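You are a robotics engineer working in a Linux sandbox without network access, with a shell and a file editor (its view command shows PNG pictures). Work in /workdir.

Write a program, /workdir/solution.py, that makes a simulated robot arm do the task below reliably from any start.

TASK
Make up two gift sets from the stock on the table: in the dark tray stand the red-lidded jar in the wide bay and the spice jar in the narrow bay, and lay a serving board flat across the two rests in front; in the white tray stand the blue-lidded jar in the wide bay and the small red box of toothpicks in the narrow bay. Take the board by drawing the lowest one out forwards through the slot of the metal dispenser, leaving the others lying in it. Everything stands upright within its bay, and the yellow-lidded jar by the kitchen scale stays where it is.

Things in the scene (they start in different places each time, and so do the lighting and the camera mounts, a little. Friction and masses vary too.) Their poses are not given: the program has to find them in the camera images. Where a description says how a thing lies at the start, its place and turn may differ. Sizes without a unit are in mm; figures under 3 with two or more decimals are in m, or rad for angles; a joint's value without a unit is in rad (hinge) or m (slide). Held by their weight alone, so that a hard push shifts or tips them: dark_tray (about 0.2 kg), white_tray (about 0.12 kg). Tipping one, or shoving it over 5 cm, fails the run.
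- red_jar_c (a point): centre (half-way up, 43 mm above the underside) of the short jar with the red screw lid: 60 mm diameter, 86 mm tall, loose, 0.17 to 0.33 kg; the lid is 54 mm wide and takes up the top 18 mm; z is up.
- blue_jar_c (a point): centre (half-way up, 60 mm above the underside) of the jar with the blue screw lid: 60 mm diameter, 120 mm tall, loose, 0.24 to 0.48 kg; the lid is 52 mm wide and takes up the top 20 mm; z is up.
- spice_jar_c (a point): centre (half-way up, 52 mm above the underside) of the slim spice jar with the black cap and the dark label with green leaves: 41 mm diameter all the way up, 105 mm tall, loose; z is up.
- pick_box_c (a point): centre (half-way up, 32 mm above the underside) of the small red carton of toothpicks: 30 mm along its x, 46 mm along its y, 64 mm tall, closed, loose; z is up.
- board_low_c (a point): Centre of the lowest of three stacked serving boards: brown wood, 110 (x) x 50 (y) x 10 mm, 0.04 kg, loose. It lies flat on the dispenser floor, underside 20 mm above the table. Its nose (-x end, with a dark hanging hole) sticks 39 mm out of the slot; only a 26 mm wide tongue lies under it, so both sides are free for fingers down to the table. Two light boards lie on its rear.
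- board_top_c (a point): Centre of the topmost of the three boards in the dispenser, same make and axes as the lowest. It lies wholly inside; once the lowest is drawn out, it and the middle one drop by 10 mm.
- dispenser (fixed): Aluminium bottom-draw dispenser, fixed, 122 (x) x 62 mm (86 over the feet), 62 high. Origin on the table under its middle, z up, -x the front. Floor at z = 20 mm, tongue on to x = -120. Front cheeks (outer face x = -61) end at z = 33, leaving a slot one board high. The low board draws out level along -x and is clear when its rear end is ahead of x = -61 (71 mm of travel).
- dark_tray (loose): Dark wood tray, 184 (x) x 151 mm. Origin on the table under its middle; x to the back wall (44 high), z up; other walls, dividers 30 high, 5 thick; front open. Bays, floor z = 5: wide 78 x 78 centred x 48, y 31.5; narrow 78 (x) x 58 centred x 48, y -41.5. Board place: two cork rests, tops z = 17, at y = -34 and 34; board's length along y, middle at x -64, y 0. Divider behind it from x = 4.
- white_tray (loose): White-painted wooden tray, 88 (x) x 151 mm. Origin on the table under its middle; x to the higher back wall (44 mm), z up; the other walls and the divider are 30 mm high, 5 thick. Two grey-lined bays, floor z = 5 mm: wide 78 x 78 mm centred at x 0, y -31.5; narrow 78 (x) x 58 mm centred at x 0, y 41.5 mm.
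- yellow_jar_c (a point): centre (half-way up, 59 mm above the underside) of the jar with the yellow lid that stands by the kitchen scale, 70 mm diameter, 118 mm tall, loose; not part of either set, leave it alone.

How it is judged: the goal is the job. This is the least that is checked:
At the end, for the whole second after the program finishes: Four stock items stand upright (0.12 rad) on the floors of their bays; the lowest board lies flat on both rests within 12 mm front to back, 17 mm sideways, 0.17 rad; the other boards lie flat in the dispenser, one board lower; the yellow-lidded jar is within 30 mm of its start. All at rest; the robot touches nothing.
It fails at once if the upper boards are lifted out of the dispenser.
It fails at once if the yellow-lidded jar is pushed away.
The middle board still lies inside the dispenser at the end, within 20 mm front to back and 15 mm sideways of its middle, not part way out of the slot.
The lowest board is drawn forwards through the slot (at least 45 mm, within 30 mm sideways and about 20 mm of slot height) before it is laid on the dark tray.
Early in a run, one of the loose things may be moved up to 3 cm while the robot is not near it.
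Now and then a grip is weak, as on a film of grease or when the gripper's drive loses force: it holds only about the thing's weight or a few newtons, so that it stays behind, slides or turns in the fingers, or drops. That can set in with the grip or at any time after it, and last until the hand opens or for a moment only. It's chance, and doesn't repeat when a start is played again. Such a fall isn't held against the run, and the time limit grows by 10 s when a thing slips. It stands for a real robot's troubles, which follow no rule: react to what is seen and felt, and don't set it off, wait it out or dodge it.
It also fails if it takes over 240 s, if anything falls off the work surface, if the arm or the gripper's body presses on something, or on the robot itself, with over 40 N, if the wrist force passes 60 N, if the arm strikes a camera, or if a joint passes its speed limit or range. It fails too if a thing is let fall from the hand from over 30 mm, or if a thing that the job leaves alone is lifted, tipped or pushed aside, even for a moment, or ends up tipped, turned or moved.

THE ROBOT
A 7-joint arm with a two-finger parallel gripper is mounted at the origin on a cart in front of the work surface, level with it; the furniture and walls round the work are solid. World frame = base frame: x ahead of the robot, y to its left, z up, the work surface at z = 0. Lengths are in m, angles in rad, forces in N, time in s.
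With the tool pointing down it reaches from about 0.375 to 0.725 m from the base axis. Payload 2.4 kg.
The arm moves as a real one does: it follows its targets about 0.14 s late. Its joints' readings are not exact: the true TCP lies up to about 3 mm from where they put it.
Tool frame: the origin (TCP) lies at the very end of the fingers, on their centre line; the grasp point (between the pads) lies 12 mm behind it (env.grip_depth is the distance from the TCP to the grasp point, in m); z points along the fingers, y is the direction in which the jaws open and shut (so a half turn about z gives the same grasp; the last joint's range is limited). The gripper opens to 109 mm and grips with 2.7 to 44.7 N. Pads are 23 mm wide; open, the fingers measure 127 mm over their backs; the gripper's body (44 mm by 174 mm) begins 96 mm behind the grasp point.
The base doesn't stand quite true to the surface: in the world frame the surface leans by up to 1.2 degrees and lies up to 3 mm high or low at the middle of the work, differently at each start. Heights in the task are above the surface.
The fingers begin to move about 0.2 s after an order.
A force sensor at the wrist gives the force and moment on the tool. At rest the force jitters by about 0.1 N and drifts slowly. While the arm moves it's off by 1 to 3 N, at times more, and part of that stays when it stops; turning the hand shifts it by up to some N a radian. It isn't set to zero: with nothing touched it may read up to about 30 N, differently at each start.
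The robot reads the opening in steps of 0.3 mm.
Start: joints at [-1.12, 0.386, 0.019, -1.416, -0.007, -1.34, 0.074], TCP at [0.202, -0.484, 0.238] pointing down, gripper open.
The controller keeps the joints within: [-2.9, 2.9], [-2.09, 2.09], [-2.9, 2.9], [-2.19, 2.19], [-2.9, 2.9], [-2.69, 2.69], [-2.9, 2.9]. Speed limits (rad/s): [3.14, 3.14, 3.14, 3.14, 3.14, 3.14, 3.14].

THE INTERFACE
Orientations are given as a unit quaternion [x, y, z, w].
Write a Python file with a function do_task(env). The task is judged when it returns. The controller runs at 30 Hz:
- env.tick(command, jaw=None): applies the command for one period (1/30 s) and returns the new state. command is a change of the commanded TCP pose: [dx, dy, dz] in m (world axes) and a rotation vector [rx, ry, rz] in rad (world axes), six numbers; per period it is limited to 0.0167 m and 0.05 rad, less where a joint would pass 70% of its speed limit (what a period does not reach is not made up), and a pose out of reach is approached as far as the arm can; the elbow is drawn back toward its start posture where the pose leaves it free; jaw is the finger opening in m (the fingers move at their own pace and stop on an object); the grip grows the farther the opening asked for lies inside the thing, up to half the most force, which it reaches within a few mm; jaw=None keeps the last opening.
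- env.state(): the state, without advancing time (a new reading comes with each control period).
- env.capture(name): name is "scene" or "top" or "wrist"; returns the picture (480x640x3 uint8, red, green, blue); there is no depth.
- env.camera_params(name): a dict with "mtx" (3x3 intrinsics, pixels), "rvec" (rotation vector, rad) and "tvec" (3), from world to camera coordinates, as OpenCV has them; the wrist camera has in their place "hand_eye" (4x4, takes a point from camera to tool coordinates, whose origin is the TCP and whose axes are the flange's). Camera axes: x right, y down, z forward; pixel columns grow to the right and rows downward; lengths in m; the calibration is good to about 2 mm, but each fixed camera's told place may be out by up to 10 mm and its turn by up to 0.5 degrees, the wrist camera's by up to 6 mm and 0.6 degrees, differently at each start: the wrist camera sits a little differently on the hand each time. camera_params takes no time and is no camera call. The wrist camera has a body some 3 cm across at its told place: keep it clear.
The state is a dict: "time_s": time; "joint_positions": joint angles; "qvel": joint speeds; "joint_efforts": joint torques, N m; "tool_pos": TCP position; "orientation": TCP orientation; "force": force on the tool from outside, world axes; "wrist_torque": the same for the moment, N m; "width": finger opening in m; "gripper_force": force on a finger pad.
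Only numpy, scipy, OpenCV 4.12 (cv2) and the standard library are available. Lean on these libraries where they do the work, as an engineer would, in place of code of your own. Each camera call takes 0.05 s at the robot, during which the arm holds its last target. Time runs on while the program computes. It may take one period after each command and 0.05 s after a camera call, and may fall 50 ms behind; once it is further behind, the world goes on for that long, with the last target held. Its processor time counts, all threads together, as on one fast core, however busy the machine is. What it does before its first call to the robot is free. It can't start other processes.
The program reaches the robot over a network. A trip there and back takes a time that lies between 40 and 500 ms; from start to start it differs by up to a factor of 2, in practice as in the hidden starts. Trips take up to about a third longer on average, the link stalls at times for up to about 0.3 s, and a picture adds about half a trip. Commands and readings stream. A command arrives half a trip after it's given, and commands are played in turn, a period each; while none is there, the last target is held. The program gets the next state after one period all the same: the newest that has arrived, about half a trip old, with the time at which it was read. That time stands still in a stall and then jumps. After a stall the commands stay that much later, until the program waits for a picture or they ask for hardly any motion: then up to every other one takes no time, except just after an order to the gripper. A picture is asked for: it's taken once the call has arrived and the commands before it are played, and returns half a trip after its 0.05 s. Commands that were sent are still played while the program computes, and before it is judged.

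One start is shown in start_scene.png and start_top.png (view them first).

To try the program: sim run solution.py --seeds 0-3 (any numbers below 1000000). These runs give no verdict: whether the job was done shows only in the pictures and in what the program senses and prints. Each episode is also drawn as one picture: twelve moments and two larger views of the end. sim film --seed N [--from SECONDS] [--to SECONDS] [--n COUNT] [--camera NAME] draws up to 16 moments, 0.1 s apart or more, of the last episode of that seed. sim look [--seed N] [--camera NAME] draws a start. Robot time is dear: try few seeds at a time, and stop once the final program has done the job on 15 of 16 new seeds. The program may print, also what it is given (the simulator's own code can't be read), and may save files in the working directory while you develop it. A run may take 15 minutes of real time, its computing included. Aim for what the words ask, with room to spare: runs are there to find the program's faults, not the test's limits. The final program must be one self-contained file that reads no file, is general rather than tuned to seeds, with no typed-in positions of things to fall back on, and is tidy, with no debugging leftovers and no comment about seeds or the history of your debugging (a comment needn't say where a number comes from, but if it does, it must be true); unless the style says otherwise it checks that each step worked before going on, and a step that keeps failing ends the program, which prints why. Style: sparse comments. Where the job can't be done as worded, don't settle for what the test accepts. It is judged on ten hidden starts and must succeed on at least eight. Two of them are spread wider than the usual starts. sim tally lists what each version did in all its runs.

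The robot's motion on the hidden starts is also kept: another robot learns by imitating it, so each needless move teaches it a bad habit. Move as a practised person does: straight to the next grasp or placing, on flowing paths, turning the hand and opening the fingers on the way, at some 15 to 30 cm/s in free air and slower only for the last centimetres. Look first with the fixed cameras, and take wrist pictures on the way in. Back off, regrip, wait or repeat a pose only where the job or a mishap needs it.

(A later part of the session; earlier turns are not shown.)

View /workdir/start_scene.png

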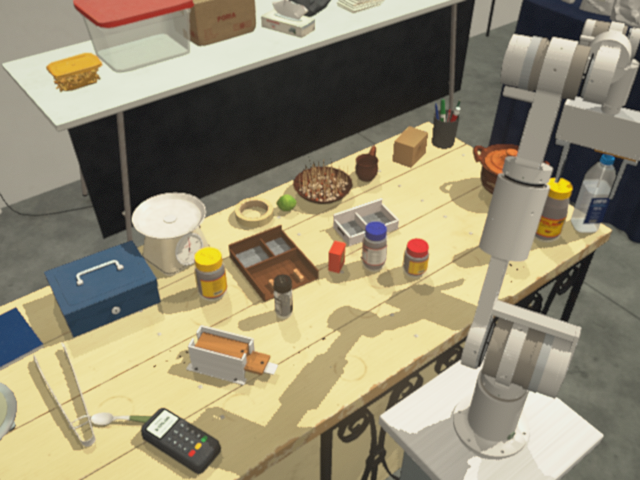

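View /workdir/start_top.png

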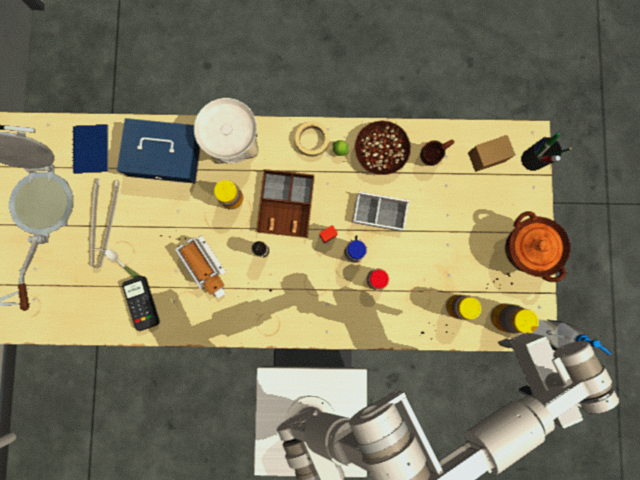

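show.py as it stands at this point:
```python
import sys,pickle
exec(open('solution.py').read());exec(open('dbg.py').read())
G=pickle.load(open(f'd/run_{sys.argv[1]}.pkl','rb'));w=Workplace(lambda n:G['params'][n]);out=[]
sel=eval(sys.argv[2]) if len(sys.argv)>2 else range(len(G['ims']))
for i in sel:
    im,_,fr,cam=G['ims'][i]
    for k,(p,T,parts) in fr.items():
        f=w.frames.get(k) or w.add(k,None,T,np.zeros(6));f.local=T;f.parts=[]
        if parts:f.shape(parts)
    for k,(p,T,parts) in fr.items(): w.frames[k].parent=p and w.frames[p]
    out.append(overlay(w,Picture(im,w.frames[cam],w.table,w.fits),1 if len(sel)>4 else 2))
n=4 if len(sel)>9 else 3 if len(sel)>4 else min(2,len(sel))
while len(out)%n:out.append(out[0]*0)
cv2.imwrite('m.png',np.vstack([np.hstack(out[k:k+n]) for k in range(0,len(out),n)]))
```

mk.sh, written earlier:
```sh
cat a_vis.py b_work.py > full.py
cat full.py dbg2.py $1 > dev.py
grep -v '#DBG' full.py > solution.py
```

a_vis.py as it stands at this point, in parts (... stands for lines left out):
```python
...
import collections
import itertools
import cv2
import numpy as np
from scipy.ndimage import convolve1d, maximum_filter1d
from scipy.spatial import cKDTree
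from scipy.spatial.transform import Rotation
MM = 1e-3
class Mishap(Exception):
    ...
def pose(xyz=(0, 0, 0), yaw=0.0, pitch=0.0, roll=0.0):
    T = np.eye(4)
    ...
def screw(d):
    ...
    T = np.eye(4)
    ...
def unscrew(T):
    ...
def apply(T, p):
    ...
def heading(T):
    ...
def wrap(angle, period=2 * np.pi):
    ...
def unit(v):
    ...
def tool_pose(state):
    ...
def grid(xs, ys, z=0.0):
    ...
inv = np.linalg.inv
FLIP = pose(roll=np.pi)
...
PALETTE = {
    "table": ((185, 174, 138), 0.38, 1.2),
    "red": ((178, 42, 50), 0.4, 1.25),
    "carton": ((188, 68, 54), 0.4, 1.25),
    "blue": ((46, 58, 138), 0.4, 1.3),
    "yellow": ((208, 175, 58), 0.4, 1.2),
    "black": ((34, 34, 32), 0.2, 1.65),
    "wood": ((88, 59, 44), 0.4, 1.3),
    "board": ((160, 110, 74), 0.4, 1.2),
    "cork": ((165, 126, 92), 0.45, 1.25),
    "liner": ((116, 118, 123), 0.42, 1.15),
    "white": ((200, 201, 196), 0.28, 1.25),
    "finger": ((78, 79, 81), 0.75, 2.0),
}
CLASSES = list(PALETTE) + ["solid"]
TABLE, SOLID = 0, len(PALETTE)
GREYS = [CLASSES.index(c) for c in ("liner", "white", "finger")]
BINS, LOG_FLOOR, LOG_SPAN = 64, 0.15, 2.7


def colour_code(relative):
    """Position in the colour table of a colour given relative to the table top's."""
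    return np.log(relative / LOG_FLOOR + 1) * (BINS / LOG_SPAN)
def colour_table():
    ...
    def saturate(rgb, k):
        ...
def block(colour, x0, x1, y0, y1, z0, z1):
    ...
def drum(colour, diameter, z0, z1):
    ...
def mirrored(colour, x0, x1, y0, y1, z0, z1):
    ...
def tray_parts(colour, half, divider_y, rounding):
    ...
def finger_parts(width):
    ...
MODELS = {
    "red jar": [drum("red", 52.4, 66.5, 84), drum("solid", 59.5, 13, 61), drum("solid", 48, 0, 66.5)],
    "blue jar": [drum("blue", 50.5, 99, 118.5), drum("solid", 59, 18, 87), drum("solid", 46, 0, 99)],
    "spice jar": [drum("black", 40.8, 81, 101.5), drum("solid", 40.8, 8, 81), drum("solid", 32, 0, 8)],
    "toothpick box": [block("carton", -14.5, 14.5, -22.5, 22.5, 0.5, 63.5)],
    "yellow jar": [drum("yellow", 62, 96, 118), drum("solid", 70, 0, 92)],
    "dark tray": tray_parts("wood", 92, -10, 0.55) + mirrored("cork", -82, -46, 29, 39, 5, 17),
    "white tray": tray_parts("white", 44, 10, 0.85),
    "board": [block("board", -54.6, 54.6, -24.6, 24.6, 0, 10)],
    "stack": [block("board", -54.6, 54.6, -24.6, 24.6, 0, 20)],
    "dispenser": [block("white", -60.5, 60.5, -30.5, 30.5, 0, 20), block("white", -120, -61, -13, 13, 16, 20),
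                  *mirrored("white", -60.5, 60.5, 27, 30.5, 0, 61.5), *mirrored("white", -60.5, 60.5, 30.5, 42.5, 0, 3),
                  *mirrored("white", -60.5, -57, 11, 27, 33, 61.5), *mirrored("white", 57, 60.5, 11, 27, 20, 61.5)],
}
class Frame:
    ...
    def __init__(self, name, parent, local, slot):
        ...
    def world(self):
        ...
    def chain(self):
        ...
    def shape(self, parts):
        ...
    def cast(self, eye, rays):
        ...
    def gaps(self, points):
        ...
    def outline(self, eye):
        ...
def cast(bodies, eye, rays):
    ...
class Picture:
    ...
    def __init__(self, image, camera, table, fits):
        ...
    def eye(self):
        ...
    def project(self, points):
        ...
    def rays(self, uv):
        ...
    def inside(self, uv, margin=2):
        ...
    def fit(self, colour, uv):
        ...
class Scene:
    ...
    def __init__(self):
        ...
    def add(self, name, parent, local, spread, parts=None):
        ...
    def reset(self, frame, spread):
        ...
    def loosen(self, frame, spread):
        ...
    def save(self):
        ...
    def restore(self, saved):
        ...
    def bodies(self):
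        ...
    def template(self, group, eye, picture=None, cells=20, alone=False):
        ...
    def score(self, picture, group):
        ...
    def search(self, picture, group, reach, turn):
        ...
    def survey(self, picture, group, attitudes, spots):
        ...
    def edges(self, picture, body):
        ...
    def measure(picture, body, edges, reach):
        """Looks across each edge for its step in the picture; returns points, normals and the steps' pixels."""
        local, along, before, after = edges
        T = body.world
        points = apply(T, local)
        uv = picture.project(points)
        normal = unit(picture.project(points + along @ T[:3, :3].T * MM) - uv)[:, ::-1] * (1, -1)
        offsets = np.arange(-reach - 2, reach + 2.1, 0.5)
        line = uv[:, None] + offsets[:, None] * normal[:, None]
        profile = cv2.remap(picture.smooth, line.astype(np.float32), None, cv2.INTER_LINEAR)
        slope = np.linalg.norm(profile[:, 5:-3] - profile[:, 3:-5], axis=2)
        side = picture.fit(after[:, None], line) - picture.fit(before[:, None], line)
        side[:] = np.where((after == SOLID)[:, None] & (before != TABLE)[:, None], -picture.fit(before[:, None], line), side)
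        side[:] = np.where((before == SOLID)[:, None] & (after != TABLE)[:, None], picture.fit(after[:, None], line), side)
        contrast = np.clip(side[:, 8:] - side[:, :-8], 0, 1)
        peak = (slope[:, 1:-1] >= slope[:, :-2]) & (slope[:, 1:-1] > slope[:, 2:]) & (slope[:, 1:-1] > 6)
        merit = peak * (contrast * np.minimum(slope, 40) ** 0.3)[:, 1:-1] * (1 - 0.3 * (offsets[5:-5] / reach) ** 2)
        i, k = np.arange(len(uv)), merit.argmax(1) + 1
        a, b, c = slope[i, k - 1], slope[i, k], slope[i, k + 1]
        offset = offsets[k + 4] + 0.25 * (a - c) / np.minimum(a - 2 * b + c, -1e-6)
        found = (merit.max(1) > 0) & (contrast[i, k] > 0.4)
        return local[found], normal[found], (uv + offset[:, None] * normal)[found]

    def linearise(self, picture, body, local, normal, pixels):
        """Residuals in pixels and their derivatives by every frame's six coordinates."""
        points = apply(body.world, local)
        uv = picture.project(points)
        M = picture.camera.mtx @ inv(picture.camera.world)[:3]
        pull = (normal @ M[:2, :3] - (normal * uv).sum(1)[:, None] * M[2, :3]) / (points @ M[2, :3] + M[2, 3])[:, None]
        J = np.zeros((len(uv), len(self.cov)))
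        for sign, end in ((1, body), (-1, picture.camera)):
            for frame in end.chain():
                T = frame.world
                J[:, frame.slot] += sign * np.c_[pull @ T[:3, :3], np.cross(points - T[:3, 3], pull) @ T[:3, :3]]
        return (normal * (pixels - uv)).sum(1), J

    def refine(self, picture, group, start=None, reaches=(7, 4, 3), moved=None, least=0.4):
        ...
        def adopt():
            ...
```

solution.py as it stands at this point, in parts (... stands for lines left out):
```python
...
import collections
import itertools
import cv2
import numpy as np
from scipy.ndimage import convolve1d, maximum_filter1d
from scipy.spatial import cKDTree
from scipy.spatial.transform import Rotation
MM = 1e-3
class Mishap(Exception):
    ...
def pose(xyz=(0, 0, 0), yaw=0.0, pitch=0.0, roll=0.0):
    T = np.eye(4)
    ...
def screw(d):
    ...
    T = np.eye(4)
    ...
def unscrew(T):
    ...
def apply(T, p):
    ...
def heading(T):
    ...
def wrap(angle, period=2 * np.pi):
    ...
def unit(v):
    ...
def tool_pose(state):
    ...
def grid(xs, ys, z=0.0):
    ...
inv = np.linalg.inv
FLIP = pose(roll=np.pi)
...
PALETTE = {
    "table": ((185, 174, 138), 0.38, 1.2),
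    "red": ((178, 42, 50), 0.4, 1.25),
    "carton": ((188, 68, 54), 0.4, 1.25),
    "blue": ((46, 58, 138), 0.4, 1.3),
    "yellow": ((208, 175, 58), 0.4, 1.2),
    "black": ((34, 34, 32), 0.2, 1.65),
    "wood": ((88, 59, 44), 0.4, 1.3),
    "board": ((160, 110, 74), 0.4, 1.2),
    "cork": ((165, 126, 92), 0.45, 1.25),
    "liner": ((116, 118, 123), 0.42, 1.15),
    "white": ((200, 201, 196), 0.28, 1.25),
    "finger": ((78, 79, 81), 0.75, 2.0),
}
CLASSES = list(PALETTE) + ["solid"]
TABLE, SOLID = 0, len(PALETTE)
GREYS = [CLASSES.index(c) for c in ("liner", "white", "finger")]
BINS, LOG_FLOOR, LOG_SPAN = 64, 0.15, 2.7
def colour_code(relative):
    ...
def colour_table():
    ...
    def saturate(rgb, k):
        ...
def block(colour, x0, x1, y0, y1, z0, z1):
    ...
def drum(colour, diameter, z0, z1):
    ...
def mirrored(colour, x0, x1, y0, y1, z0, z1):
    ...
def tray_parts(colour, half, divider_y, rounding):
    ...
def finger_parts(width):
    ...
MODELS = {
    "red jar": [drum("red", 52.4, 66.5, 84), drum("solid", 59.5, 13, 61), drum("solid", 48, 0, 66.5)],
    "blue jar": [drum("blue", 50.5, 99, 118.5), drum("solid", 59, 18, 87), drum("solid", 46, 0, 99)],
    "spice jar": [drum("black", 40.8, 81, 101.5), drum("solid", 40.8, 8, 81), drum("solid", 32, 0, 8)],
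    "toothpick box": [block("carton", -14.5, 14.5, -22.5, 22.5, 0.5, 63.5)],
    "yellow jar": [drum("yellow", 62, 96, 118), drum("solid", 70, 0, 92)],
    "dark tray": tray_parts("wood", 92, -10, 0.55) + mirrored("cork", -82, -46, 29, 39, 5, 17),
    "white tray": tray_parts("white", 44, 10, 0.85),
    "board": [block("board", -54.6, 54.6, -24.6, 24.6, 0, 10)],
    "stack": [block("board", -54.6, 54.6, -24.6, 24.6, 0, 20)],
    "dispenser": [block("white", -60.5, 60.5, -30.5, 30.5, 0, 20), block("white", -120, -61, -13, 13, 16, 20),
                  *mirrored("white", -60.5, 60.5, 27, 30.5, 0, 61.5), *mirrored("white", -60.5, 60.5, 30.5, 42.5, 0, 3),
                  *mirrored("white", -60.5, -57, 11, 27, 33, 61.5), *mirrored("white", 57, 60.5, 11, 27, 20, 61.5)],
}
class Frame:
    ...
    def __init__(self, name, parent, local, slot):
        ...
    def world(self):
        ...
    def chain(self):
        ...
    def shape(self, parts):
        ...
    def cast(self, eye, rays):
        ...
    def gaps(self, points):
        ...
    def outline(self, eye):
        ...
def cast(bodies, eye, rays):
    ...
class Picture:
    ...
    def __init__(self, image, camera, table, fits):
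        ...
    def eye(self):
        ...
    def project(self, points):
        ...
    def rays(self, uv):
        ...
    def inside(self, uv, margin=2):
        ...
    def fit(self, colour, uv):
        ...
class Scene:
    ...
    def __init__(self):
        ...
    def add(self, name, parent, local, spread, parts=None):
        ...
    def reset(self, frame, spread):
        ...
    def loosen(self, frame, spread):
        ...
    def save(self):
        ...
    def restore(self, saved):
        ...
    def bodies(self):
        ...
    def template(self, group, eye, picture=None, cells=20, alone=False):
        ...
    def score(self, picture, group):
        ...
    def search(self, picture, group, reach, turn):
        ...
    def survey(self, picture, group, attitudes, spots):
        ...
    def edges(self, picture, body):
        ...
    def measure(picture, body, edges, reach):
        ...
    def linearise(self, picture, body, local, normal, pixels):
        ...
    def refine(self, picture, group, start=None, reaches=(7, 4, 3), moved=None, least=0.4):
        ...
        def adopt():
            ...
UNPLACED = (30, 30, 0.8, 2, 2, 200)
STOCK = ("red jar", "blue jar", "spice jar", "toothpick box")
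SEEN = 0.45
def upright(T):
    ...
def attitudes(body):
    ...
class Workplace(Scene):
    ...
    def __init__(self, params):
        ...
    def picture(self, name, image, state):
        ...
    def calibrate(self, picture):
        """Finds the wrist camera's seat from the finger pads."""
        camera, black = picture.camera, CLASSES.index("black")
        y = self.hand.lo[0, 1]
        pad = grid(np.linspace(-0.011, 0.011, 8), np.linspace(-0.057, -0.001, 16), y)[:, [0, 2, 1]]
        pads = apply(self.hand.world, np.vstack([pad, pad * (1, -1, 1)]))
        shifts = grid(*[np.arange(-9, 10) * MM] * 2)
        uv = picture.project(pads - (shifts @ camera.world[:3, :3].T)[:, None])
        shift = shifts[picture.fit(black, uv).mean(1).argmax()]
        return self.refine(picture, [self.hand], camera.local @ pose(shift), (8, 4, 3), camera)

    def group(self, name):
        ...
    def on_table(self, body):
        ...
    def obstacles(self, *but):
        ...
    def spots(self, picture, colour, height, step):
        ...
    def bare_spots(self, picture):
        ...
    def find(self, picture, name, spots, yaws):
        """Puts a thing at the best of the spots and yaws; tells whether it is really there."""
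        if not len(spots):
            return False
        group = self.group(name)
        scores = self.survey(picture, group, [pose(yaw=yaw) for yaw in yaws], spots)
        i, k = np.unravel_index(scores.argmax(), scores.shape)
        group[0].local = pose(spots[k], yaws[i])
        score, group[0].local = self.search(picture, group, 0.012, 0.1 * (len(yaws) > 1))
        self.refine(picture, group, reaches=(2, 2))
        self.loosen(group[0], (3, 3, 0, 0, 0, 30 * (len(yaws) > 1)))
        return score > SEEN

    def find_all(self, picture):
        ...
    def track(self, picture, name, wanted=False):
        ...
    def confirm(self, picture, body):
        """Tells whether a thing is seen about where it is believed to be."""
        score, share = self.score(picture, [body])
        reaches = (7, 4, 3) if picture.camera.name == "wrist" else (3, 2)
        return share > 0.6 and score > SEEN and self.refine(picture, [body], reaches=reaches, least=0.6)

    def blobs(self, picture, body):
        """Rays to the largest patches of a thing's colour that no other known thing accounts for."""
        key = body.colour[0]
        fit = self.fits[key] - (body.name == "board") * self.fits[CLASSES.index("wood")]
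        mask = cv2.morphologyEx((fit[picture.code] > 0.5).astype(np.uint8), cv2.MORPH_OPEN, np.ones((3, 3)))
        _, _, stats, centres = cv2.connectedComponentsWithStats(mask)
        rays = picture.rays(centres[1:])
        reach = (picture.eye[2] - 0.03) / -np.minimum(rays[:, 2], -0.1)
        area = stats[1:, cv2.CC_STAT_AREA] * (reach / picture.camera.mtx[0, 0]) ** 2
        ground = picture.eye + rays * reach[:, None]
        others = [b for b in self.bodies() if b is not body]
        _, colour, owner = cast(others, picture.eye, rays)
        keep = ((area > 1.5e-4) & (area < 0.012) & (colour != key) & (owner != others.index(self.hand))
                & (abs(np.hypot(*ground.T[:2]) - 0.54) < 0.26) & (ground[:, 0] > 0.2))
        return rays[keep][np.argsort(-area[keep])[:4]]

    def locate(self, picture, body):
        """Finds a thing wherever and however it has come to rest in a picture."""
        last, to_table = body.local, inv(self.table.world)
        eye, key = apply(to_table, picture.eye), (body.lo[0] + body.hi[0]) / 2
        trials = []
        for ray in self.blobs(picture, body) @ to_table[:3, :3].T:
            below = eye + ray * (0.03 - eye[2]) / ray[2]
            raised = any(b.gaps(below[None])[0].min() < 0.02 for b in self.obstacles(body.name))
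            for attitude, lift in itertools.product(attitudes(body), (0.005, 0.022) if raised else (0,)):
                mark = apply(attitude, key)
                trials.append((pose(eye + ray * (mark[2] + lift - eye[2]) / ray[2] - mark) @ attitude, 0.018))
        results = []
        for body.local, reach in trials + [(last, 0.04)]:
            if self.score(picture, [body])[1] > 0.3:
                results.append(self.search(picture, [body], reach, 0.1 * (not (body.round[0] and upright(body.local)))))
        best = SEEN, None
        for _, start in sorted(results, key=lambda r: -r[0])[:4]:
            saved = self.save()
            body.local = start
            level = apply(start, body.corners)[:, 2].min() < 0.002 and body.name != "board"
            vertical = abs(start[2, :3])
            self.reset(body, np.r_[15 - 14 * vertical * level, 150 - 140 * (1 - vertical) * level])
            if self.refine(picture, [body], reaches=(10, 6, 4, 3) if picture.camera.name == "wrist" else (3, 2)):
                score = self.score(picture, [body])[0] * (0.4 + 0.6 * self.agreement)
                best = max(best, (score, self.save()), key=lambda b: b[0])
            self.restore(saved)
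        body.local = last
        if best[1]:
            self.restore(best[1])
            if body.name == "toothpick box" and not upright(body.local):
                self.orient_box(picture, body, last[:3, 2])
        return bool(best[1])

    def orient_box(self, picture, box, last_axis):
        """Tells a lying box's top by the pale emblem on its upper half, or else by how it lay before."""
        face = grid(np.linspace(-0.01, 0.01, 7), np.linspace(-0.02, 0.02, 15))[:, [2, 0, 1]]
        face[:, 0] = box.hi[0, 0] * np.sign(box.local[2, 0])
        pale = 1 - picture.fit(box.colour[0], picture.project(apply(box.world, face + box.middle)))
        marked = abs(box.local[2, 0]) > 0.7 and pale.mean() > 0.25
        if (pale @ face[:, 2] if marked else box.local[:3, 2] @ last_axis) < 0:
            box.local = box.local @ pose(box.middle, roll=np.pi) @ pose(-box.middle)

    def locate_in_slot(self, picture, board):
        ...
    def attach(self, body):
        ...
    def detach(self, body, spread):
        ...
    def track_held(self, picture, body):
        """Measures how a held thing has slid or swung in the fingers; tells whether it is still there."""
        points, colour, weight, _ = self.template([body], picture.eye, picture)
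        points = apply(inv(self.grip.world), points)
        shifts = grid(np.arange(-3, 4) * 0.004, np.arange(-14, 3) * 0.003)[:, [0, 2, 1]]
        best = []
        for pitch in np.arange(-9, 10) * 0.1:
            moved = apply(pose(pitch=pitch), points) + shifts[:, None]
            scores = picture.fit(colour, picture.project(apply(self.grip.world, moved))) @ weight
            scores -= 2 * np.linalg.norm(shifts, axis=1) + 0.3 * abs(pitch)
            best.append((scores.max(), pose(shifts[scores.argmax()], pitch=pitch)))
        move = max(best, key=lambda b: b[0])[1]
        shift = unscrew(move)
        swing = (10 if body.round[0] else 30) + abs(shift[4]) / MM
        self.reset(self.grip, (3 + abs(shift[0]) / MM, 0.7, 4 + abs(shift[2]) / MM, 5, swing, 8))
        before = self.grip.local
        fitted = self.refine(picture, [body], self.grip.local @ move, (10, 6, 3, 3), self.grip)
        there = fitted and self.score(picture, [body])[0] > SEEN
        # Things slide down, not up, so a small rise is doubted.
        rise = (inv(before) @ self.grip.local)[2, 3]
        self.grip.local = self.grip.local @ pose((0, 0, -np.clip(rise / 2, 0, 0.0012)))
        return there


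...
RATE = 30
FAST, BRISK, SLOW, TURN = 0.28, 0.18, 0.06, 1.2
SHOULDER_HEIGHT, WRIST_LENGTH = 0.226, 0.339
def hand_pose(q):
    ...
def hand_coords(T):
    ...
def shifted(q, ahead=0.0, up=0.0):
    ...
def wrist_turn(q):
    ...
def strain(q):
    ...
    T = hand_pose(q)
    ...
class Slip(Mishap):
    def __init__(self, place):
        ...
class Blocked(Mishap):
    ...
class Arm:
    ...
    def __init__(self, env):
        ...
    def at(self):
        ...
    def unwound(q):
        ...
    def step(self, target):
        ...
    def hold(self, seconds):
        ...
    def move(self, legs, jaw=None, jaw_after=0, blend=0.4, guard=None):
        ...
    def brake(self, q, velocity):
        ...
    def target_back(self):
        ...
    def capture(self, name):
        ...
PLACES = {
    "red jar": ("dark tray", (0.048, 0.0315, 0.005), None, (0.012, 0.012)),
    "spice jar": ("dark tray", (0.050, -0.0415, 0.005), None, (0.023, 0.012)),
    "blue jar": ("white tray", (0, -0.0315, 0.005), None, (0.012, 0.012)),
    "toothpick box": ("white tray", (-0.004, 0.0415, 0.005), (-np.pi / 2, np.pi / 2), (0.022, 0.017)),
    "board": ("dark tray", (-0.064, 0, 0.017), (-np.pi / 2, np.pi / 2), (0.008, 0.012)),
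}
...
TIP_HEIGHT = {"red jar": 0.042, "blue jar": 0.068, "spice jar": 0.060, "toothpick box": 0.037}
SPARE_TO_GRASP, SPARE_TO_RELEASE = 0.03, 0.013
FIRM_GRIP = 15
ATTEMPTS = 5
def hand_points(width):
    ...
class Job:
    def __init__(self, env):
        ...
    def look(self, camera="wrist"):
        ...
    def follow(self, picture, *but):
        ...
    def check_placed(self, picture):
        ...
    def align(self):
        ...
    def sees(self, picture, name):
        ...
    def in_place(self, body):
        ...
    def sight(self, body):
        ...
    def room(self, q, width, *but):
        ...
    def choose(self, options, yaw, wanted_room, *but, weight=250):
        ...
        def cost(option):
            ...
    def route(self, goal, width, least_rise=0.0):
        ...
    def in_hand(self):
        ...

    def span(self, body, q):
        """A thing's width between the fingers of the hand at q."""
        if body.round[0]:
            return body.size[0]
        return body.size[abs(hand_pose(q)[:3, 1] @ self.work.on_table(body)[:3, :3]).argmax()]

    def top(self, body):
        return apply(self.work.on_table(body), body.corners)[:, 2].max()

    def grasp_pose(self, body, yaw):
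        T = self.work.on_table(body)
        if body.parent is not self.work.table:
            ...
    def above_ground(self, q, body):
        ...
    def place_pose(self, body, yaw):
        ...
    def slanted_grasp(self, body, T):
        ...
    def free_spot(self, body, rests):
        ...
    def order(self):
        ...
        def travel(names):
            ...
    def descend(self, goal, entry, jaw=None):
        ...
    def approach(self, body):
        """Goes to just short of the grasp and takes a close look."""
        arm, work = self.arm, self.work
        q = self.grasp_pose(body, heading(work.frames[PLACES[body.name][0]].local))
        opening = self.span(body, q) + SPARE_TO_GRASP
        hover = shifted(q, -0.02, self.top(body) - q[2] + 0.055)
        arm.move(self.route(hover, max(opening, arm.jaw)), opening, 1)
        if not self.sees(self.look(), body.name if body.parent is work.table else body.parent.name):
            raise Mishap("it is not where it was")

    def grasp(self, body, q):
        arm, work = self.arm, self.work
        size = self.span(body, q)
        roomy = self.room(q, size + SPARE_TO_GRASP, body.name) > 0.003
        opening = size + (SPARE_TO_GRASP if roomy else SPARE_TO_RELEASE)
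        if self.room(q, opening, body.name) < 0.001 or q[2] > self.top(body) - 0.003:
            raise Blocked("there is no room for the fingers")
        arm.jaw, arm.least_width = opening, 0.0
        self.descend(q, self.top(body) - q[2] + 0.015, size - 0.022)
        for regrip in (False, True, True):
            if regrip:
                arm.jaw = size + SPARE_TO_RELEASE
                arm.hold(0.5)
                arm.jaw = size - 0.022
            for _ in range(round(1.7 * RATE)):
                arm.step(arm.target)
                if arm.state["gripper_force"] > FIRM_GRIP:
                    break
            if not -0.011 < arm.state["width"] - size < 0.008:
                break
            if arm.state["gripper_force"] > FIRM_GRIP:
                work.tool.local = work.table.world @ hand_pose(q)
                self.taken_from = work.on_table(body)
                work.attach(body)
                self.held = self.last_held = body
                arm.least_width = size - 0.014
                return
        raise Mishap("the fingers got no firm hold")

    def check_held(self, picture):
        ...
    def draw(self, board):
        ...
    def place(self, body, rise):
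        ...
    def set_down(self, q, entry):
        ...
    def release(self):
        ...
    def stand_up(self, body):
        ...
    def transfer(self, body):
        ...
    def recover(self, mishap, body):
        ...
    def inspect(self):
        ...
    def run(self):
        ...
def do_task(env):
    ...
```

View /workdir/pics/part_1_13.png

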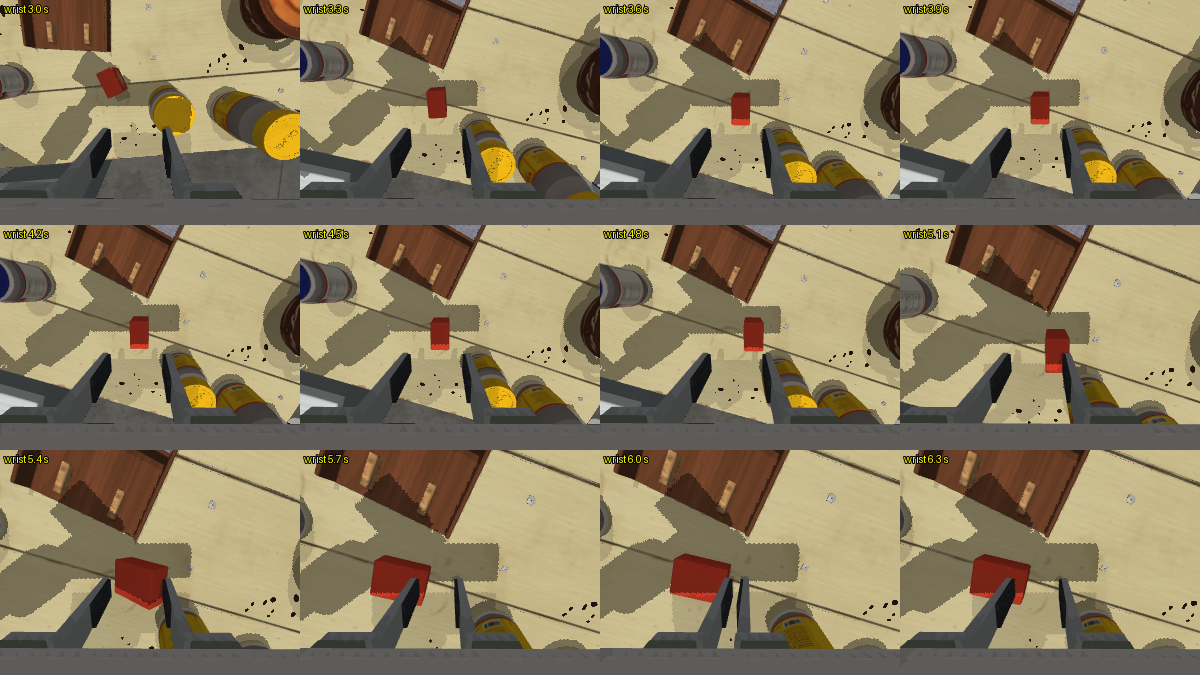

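```bash
cd /workdir; python3 - <<'E'
s=open('a_vis.py').read()
def rep(a,b):
    global s
    assert a in s,a
    s=s.replace(a,b)
a=s.index("        side = picture.fit(after");b=s.index("        peak = (")
s=s[:a]+'''        # Only the named colour counts next to a jar's body, which may have any.
        vague = [(c == SOLID) & (other != TABLE) for c, other in ((before, after), (after, before))]
        side = picture.fit(after[:, None], line) * ~vague[1][:, None] - picture.fit(before[:, None], line) * ~vague[0][:, None]
        contrast = np.clip(side[:, 8:] - side[:, :-8], 0, 1)
        # Light wood in shadow looks like dark wood in the light, so those are told by the step in brightness.
        woods = np.isin(before, BROWNS) & np.isin(after, BROWNS) & ((before == WOOD) | (after == WOOD))
        light = np.log(profile[woods, :, 1] + 5) * np.where(before[woods] == WOOD, 1, -1)[:, None]
        brown = np.max([picture.fit(c, line[woods]) for c in BROWNS], axis=0)
        contrast[woods] = np.clip((light[:, 8:] - light[:, :-8]) / 0.5, 0, 1) * np.minimum(brown[:, 8:], brown[:, :-8])
'''+s[b:]
rep("TABLE, SOLID = 0, len(PALETTE)\n",'TABLE, BLACK, WOOD, SOLID = map(CLASSES.index, ("table", "black", "wood", "solid"))\nBROWNS = [CLASSES.index(c) for c in ("wood", "board", "cork")]\n')
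rep("    def linearise(",'''    def support(self, picture, body):
        """Share of a block's edges that the picture bears out, for the direction with the least."""
        edges, shares = self.edges(picture, body), []
        for axis in (0, 1):
            some = [a[edges[1][:, axis] > 0.9] for a in edges]
            if len(some[0]) < 6:
                return 0
            residual = self.linearise(picture, body, *self.measure(picture, body, some, 3))[0]
            shares.append((abs(residual) < 1.8).sum() / len(some[0]))
        return min(shares)

    def linearise(''')
open('a_vis.py','w').write(s)
s=open('b_work.py').read()
rep('camera, black = picture.camera, CLASSES.index("black")','camera = picture.camera');rep("picture.fit(black, uv)","picture.fit(BLACK, uv)");rep('self.fits[CLASSES.index("wood")]',"self.fits[WOOD]")
rep("        return score > SEEN\n","        return score > SEEN and scores.max() > 0.15\n")
a=s.index("        best = SEEN, None");b=s.index("            saved = self.save()")
s=s[:a]+'''        starts = [start for _, start in sorted(results, key=lambda r: -r[0])[:4]]
        if body.name == "board":
            starts += [last] + [start @ pose((x, 0, 0)) for start in starts[:2] for x in (-0.024, -0.012, 0.012, 0.024)]
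        best = SEEN, None
        for start in starts:
'''+s[b:]
rep('''                score = self.score(picture, [body])[0] * (0.4 + 0.6 * self.agreement)
''','''                support = self.support(picture, body) if body.name == "board" else self.agreement
                score = self.score(picture, [body])[0] * (0.25 + 0.75 * support)
''')
rep("{_:.2f} -> ","");rep("{score:.2f} agree {self.agreement:.2f} mid","{score:.2f} agree {self.agreement:.2f} sup {support:.2f} mid")
rep("least=0.6)  #DBG","least=0.5)  #DBG");rep("reaches=reaches, least=0.6)","reaches=reaches, least=0.5)")
rep("shifts = grid(np.arange(-3, 4) * 0.004,","shifts = grid(np.arange(-4, 8) * 0.004,")
rep("self.top(body) - q[2] + 0.055)","self.top(body) - q[2] + 0.035)")
rep("hover = shifted(q, -0.02,","hover = shifted(q, -0.018,")
rep('''        roomy = self.room(q, size + SPARE_TO_GRASP, body.name) > 0.003
        opening = size + (SPARE_TO_GRASP if roomy else SPARE_TO_RELEASE)
''','''        opening = self.opening(body, q)
''')
rep("        opening = self.span(body, q) + SPARE_TO_GRASP\n","        opening = self.opening(body, q)\n")
rep("    def top(self, body):",'''    def opening(self, body, q):
        """As wide an opening for a grasp as the things around it allow."""
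        size = self.span(body, q)
        for spare, room in ((0.044, 0.015), (SPARE_TO_GRASP, 0.003)):
            if self.room(q, size + spare, body.name) > room:
                return min(size + spare, 0.108)
        return size + SPARE_TO_RELEASE

    def top(self, body):''')
open('b_work.py','w').write(s)
E
sh mk.sh; cat > t10.py <<'E'
exec(open('lib.py').read())
import time
log=lambda s:0
for f in sorted(glob.glob('d/run_*')):
    G=pickle.load(open(f,'rb'))
    I=[i for i,m in enumerate(G['ims']) if m[3]=='wrist' and m[2]['board'][0]=='table' and i>3 and w_ok(m)] if 0 else [i for i,m in enumerate(G['ims']) if m[3]=='wrist' and m[2]['board'][0]=='table']
    for i in I:
        w,p=load(G,i);b=w.frames['board'];tr=w.frames['dark tray']
        b.local=tr.local@pose((-.064,0,.017),np.pi/2);w.reset(b,(3,3,1.5,10,10,30));ok=w.confirm(p,b);a=w.agreement;s=w.support(p,b);c=(inv(tr.local)@b.local)[:3,3]*1e3
        b.local=tr.local@pose((-.044,.03,.0),1.);t=time.time();f2=w.locate(p,b);t=time.time()-t
        print(f[6:-4],i,'confirm',ok,'%.2f %.2f'%(a,s),c,'locate',f2,(inv(tr.local)@b.local)[:3,3]*1e3,'%.2f t%.1f'%(w.support(p,b),t))
E
OMP_NUM_THREADS=1 python3 t10.py
```

```text
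16687 12 confirm True 0.88 0.59 [-64.51   0.82  16.39] locate True [-64.35   0.48  13.31] 0.59 t0.6
41802 12 confirm True 1.00 1.00 [-64.41  -0.54  17.22] locate True [-64.68  -0.5   17.8 ] 1.00 t0.8
45656 12 confirm True 1.00 1.00 [-63.42  -0.66  16.8 ] locate True [-63.82  -0.83  15.88] 1.00 t0.8
51818 12 confirm True 1.00 1.00 [-63.73  -1.51  17.96] locate True [-63.64  -0.82  20.88] 1.00 t0.8
589 29 confirm False 0.00 0.00 [-64.   0.  17.] locate True [-122.38  154.24    2.69] 0.98 t1.0
589 30 confirm False 0.16 0.00 [-64.  -0.  17.] locate True [-120.97  156.63    6.92] 0.86 t0.8
589 32 confirm True 0.97 0.95 [-64.83  -0.88  16.38] locate True [-64.81  -0.32  18.76] 0.95 t0.8
61495 13 confirm True 0.92 0.91 [-65.46   1.09  17.69] locate True [-65.67   1.35  19.98] 0.92 t0.8
63223 13 confirm True 0.92 0.92 [-65.96  -0.74  16.89] locate True [-66.25  -4.69  18.61] 0.43 t0.8
64591 12 confirm True 0.99 0.91 [-64.6   -2.85  17.48] locate True [-64.43  -2.84  18.69] 0.95 t1.0
64591 14 confirm True 0.98 0.95 [-64.93  -0.64  17.22] locate True [-65.12  -0.87  15.63] 0.95 t1.2
75852 13 confirm True 0.97 0.91 [-65.18  -1.36  17.01] locate True [-65.31  -1.3   17.37] 0.91 t0.6
77184 12 confirm True 1.00 1.00 [-63.23  -1.46  17.11] locate True [-65.17  -2.35  34.89] 0.95 t0.8
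7918 12 confirm True 0.63 0.46 [-64.03  -2.08  17.45] locate True [-66.44  -1.25  35.04] 0.88 t0.7
8273 14 confirm True 0.99 0.95 [-66.17  -4.54  17.48] locate True [-66.39  -4.55  17.38] 0.95 t1.0
86690 14 confirm True 1.00 1.00 [-62.83  -1.52  17.46] locate True [-63.05  11.44  30.47] 0.55 t0.6
95265 12 confirm True 0.94 0.86 [-64.1   -1.27  17.35] locate True [-63.27  -2.3   27.7 ] 0.69 t0.8
98869 15 confirm True 0.94 0.94 [-64.05   1.74  17.12] locate True [-64.03   2.08  18.96] 0.91 t0.9
98869 17 confirm True 0.98 1.00 [-65.3    2.13  16.35] locate True [-64.93   2.23  17.09] 0.95 t0.9
98869 19 confirm True 0.75 0.50 [-64.18  -1.16  18.35] locate True [-64.15  16.11  21.45] 0.82 t0.8
98869 21 confirm True 0.73 0.55 [-63.75  -3.49  17.66] locate True [-63.02  22.23  24.22] 0.55 t0.9
98869 23 confirm True 0.63 0.50 [-63.81  -2.9   16.82] locate True [-64.14  -2.01  21.78] 0.45 t0.8
98869 25 confirm False 0.44 0.05 [-64.  -0.  17.] locate True [-65.55  -8.15   4.71] 0.45 t0.7
98869 26 confirm True 0.71 0.50 [-63.69  -6.09  17.69] locate True [-63.77  -6.33  19.2 ] 0.80 t1.1
98869 27 confirm True 0.76 0.55 [-62.91  -4.1   18.53] locate True [-63.64  -6.42  13.61] 0.55 t0.9
```

```bash
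cd /workdir; python3 - <<'E'
s=open('b_work.py').read()
a=s.index("    def locate(self");b=s.index("    def orient_box")
s=s[:a]+'''    def candidates(self, picture, body):
        """The likeliest resting poses of a thing, from the patches of its colour and from where it was."""
        last, to_table = body.local, inv(self.table.world)
        eye, key = apply(to_table, picture.eye), (body.lo[0] + body.hi[0]) / 2
        trials = [(last, 0.04)]
        for ray in self.blobs(picture, body) @ to_table[:3, :3].T:
            below = eye + ray * (0.03 - eye[2]) / ray[2]
            raised = any(b.gaps(below[None])[0].min() < 0.02 for b in self.obstacles(body.name))
            for attitude, lift in itertools.product(attitudes(body), (0.005, 0.017) if raised else (0,)):
                mark = apply(attitude, key)
                trials.append((pose(eye + ray * (mark[2] + lift - eye[2]) / ray[2] - mark) @ attitude, 0.018))
        results = []
        for body.local, reach in trials:
            if self.score(picture, [body])[1] > 0.3:
                turn = 0 if body.round[0] and upright(body.local) else 0.1
                results.append(self.search(picture, [body], reach, turn))
        body.local = last
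        starts = [start for _, start in sorted(results, key=lambda r: -r[0])[:4]]
        if body.name == "board":
            starts += [start @ pose((x, 0, 0)) for start in starts[:2] for x in (-0.024, -0.012, 0.012, 0.024)]
        return starts + [last]

    def locate(self, picture, body):
        """Finds a thing wherever and however it has come to rest; lying level is likelier than leaning."""
        last, saved, best = body.local, self.save(), (SEEN, None)
        reaches = (10, 6, 4, 3) if picture.camera.name == "wrist" else (3, 2)
        for start, level in itertools.product(self.candidates(picture, body), (True, False)):
            body.local, vertical = start, abs(start[2, :3])
            self.reset(body, np.r_[15 - 13.5 * vertical * level, 150 - 140 * (1 - vertical) * level])
            if self.refine(picture, [body], reaches=reaches):
                support = self.support(picture, body) if body.name == "board" else self.agreement
                score = self.score(picture, [body])[0] * (0.25 + 0.75 * support) * (1 if level else 0.88)
                score > best[0] and log(f"   locate {body.name} {level} {score:.2f} sup {support:.2f} mid {apply(body.local,body.middle)*1e3} axis {body.local[:3,2]}")  #DBG
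                if score > best[0]:
                    best = score, self.save()
            self.restore(saved)
        if best[1]:
            self.restore(best[1])
            if body.name == "toothpick box" and not upright(body.local):
                self.orient_box(picture, body, last[:3, 2])
        return bool(best[1])

'''+s[b:]
open('b_work.py','w').write(s)
E
sh mk.sh; OMP_NUM_THREADS=1 python3 t10.py; python3 show.py 98869 '[19,21,23,27]'
```

```text
16687 12 confirm True 0.88 0.59 [-64.51   0.82  16.39] locate True [-64.61   0.81  16.76] 0.59 t1.1
41802 12 confirm True 1.00 1.00 [-64.41  -0.54  17.22] locate True [-64.37  -0.56  17.51] 1.00 t1.3
45656 12 confirm True 1.00 1.00 [-63.42  -0.66  16.8 ] locate True [-63.31  -1.     8.97] 1.00 t1.4
51818 12 confirm True 1.00 1.00 [-63.73  -1.51  17.96] locate True [-63.78  -1.52  16.61] 1.00 t1.3
589 29 confirm False 0.00 0.00 [-64.   0.  17.] locate True [-122.59  154.89    0.63] 1.00 t1.4
589 30 confirm False 0.16 0.00 [-64.  -0.  17.] locate False [-44.  30.  -0.] 0.12 t1.0
589 32 confirm True 0.97 0.95 [-64.83  -0.88  16.38] locate True [-64.52  -2.57  18.97] 0.64 t1.3
61495 13 confirm True 0.92 0.91 [-65.46   1.09  17.69] locate True [-65.44   1.08  16.47] 0.91 t1.3
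63223 13 confirm True 0.92 0.92 [-65.96  -0.74  16.89] locate True [-66.37  -6.91   8.05] 0.41 t1.3
64591 12 confirm True 0.99 0.91 [-64.6   -2.85  17.48] locate True [-64.48  -3.15   8.05] 1.00 t1.6
64591 14 confirm True 0.98 0.95 [-64.93  -0.64  17.22] locate True [-65.    -0.71  16.13] 0.91 t1.7
75852 13 confirm True 0.97 0.91 [-65.18  -1.36  17.01] locate True [-65.34  -1.74   9.72] 0.91 t1.1
77184 12 confirm True 1.00 1.00 [-63.23  -1.46  17.11] locate True [-63.22  -1.48  16.69] 1.00 t1.3
7918 12 confirm True 0.63 0.46 [-64.03  -2.08  17.45] locate True [-65.08  -2.54  26.28] 0.82 t1.1
8273 14 confirm True 0.99 0.95 [-66.17  -4.54  17.48] locate True [-66.17  -4.57  16.81] 0.95 t1.4
86690 14 confirm True 1.00 1.00 [-62.83  -1.52  17.46] locate True [-63.12  -1.5   17.32] 1.00 t1.1
95265 12 confirm True 0.94 0.86 [-64.1   -1.27  17.35] locate True [-64.03  -1.93  17.  ] 0.86 t1.3
98869 15 confirm True 0.94 0.94 [-64.05   1.74  17.12] locate True [-64.02   1.74  17.46] 0.94 t1.3
98869 17 confirm True 0.98 1.00 [-65.3    2.13  16.35] locate True [-66.06   1.68   9.24] 0.91 t1.3
98869 19 confirm True 0.75 0.50 [-64.18  -1.16  18.35] locate True [-63.75  18.13  17.71] 0.91 t1.3
98869 21 confirm True 0.73 0.55 [-63.75  -3.49  17.66] locate True [-65.35  -7.09   6.12] 0.55 t1.3
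98869 23 confirm True 0.63 0.50 [-63.81  -2.9   16.82] locate True [-64.32  -3.77  17.19] 0.45 t1.1
98869 25 confirm False 0.44 0.05 [-64.  -0.  17.] locate True [-65.06  -6.92   6.36] 0.48 t1.0
98869 26 confirm True 0.71 0.50 [-63.69  -6.09  17.69] locate True [-63.84  -6.87  17.69] 0.77 t1.4
98869 27 confirm True 0.76 0.55 [-62.91  -4.1   18.53] locate True [-65.13  -8.     5.84] 0.59 t1.2
```

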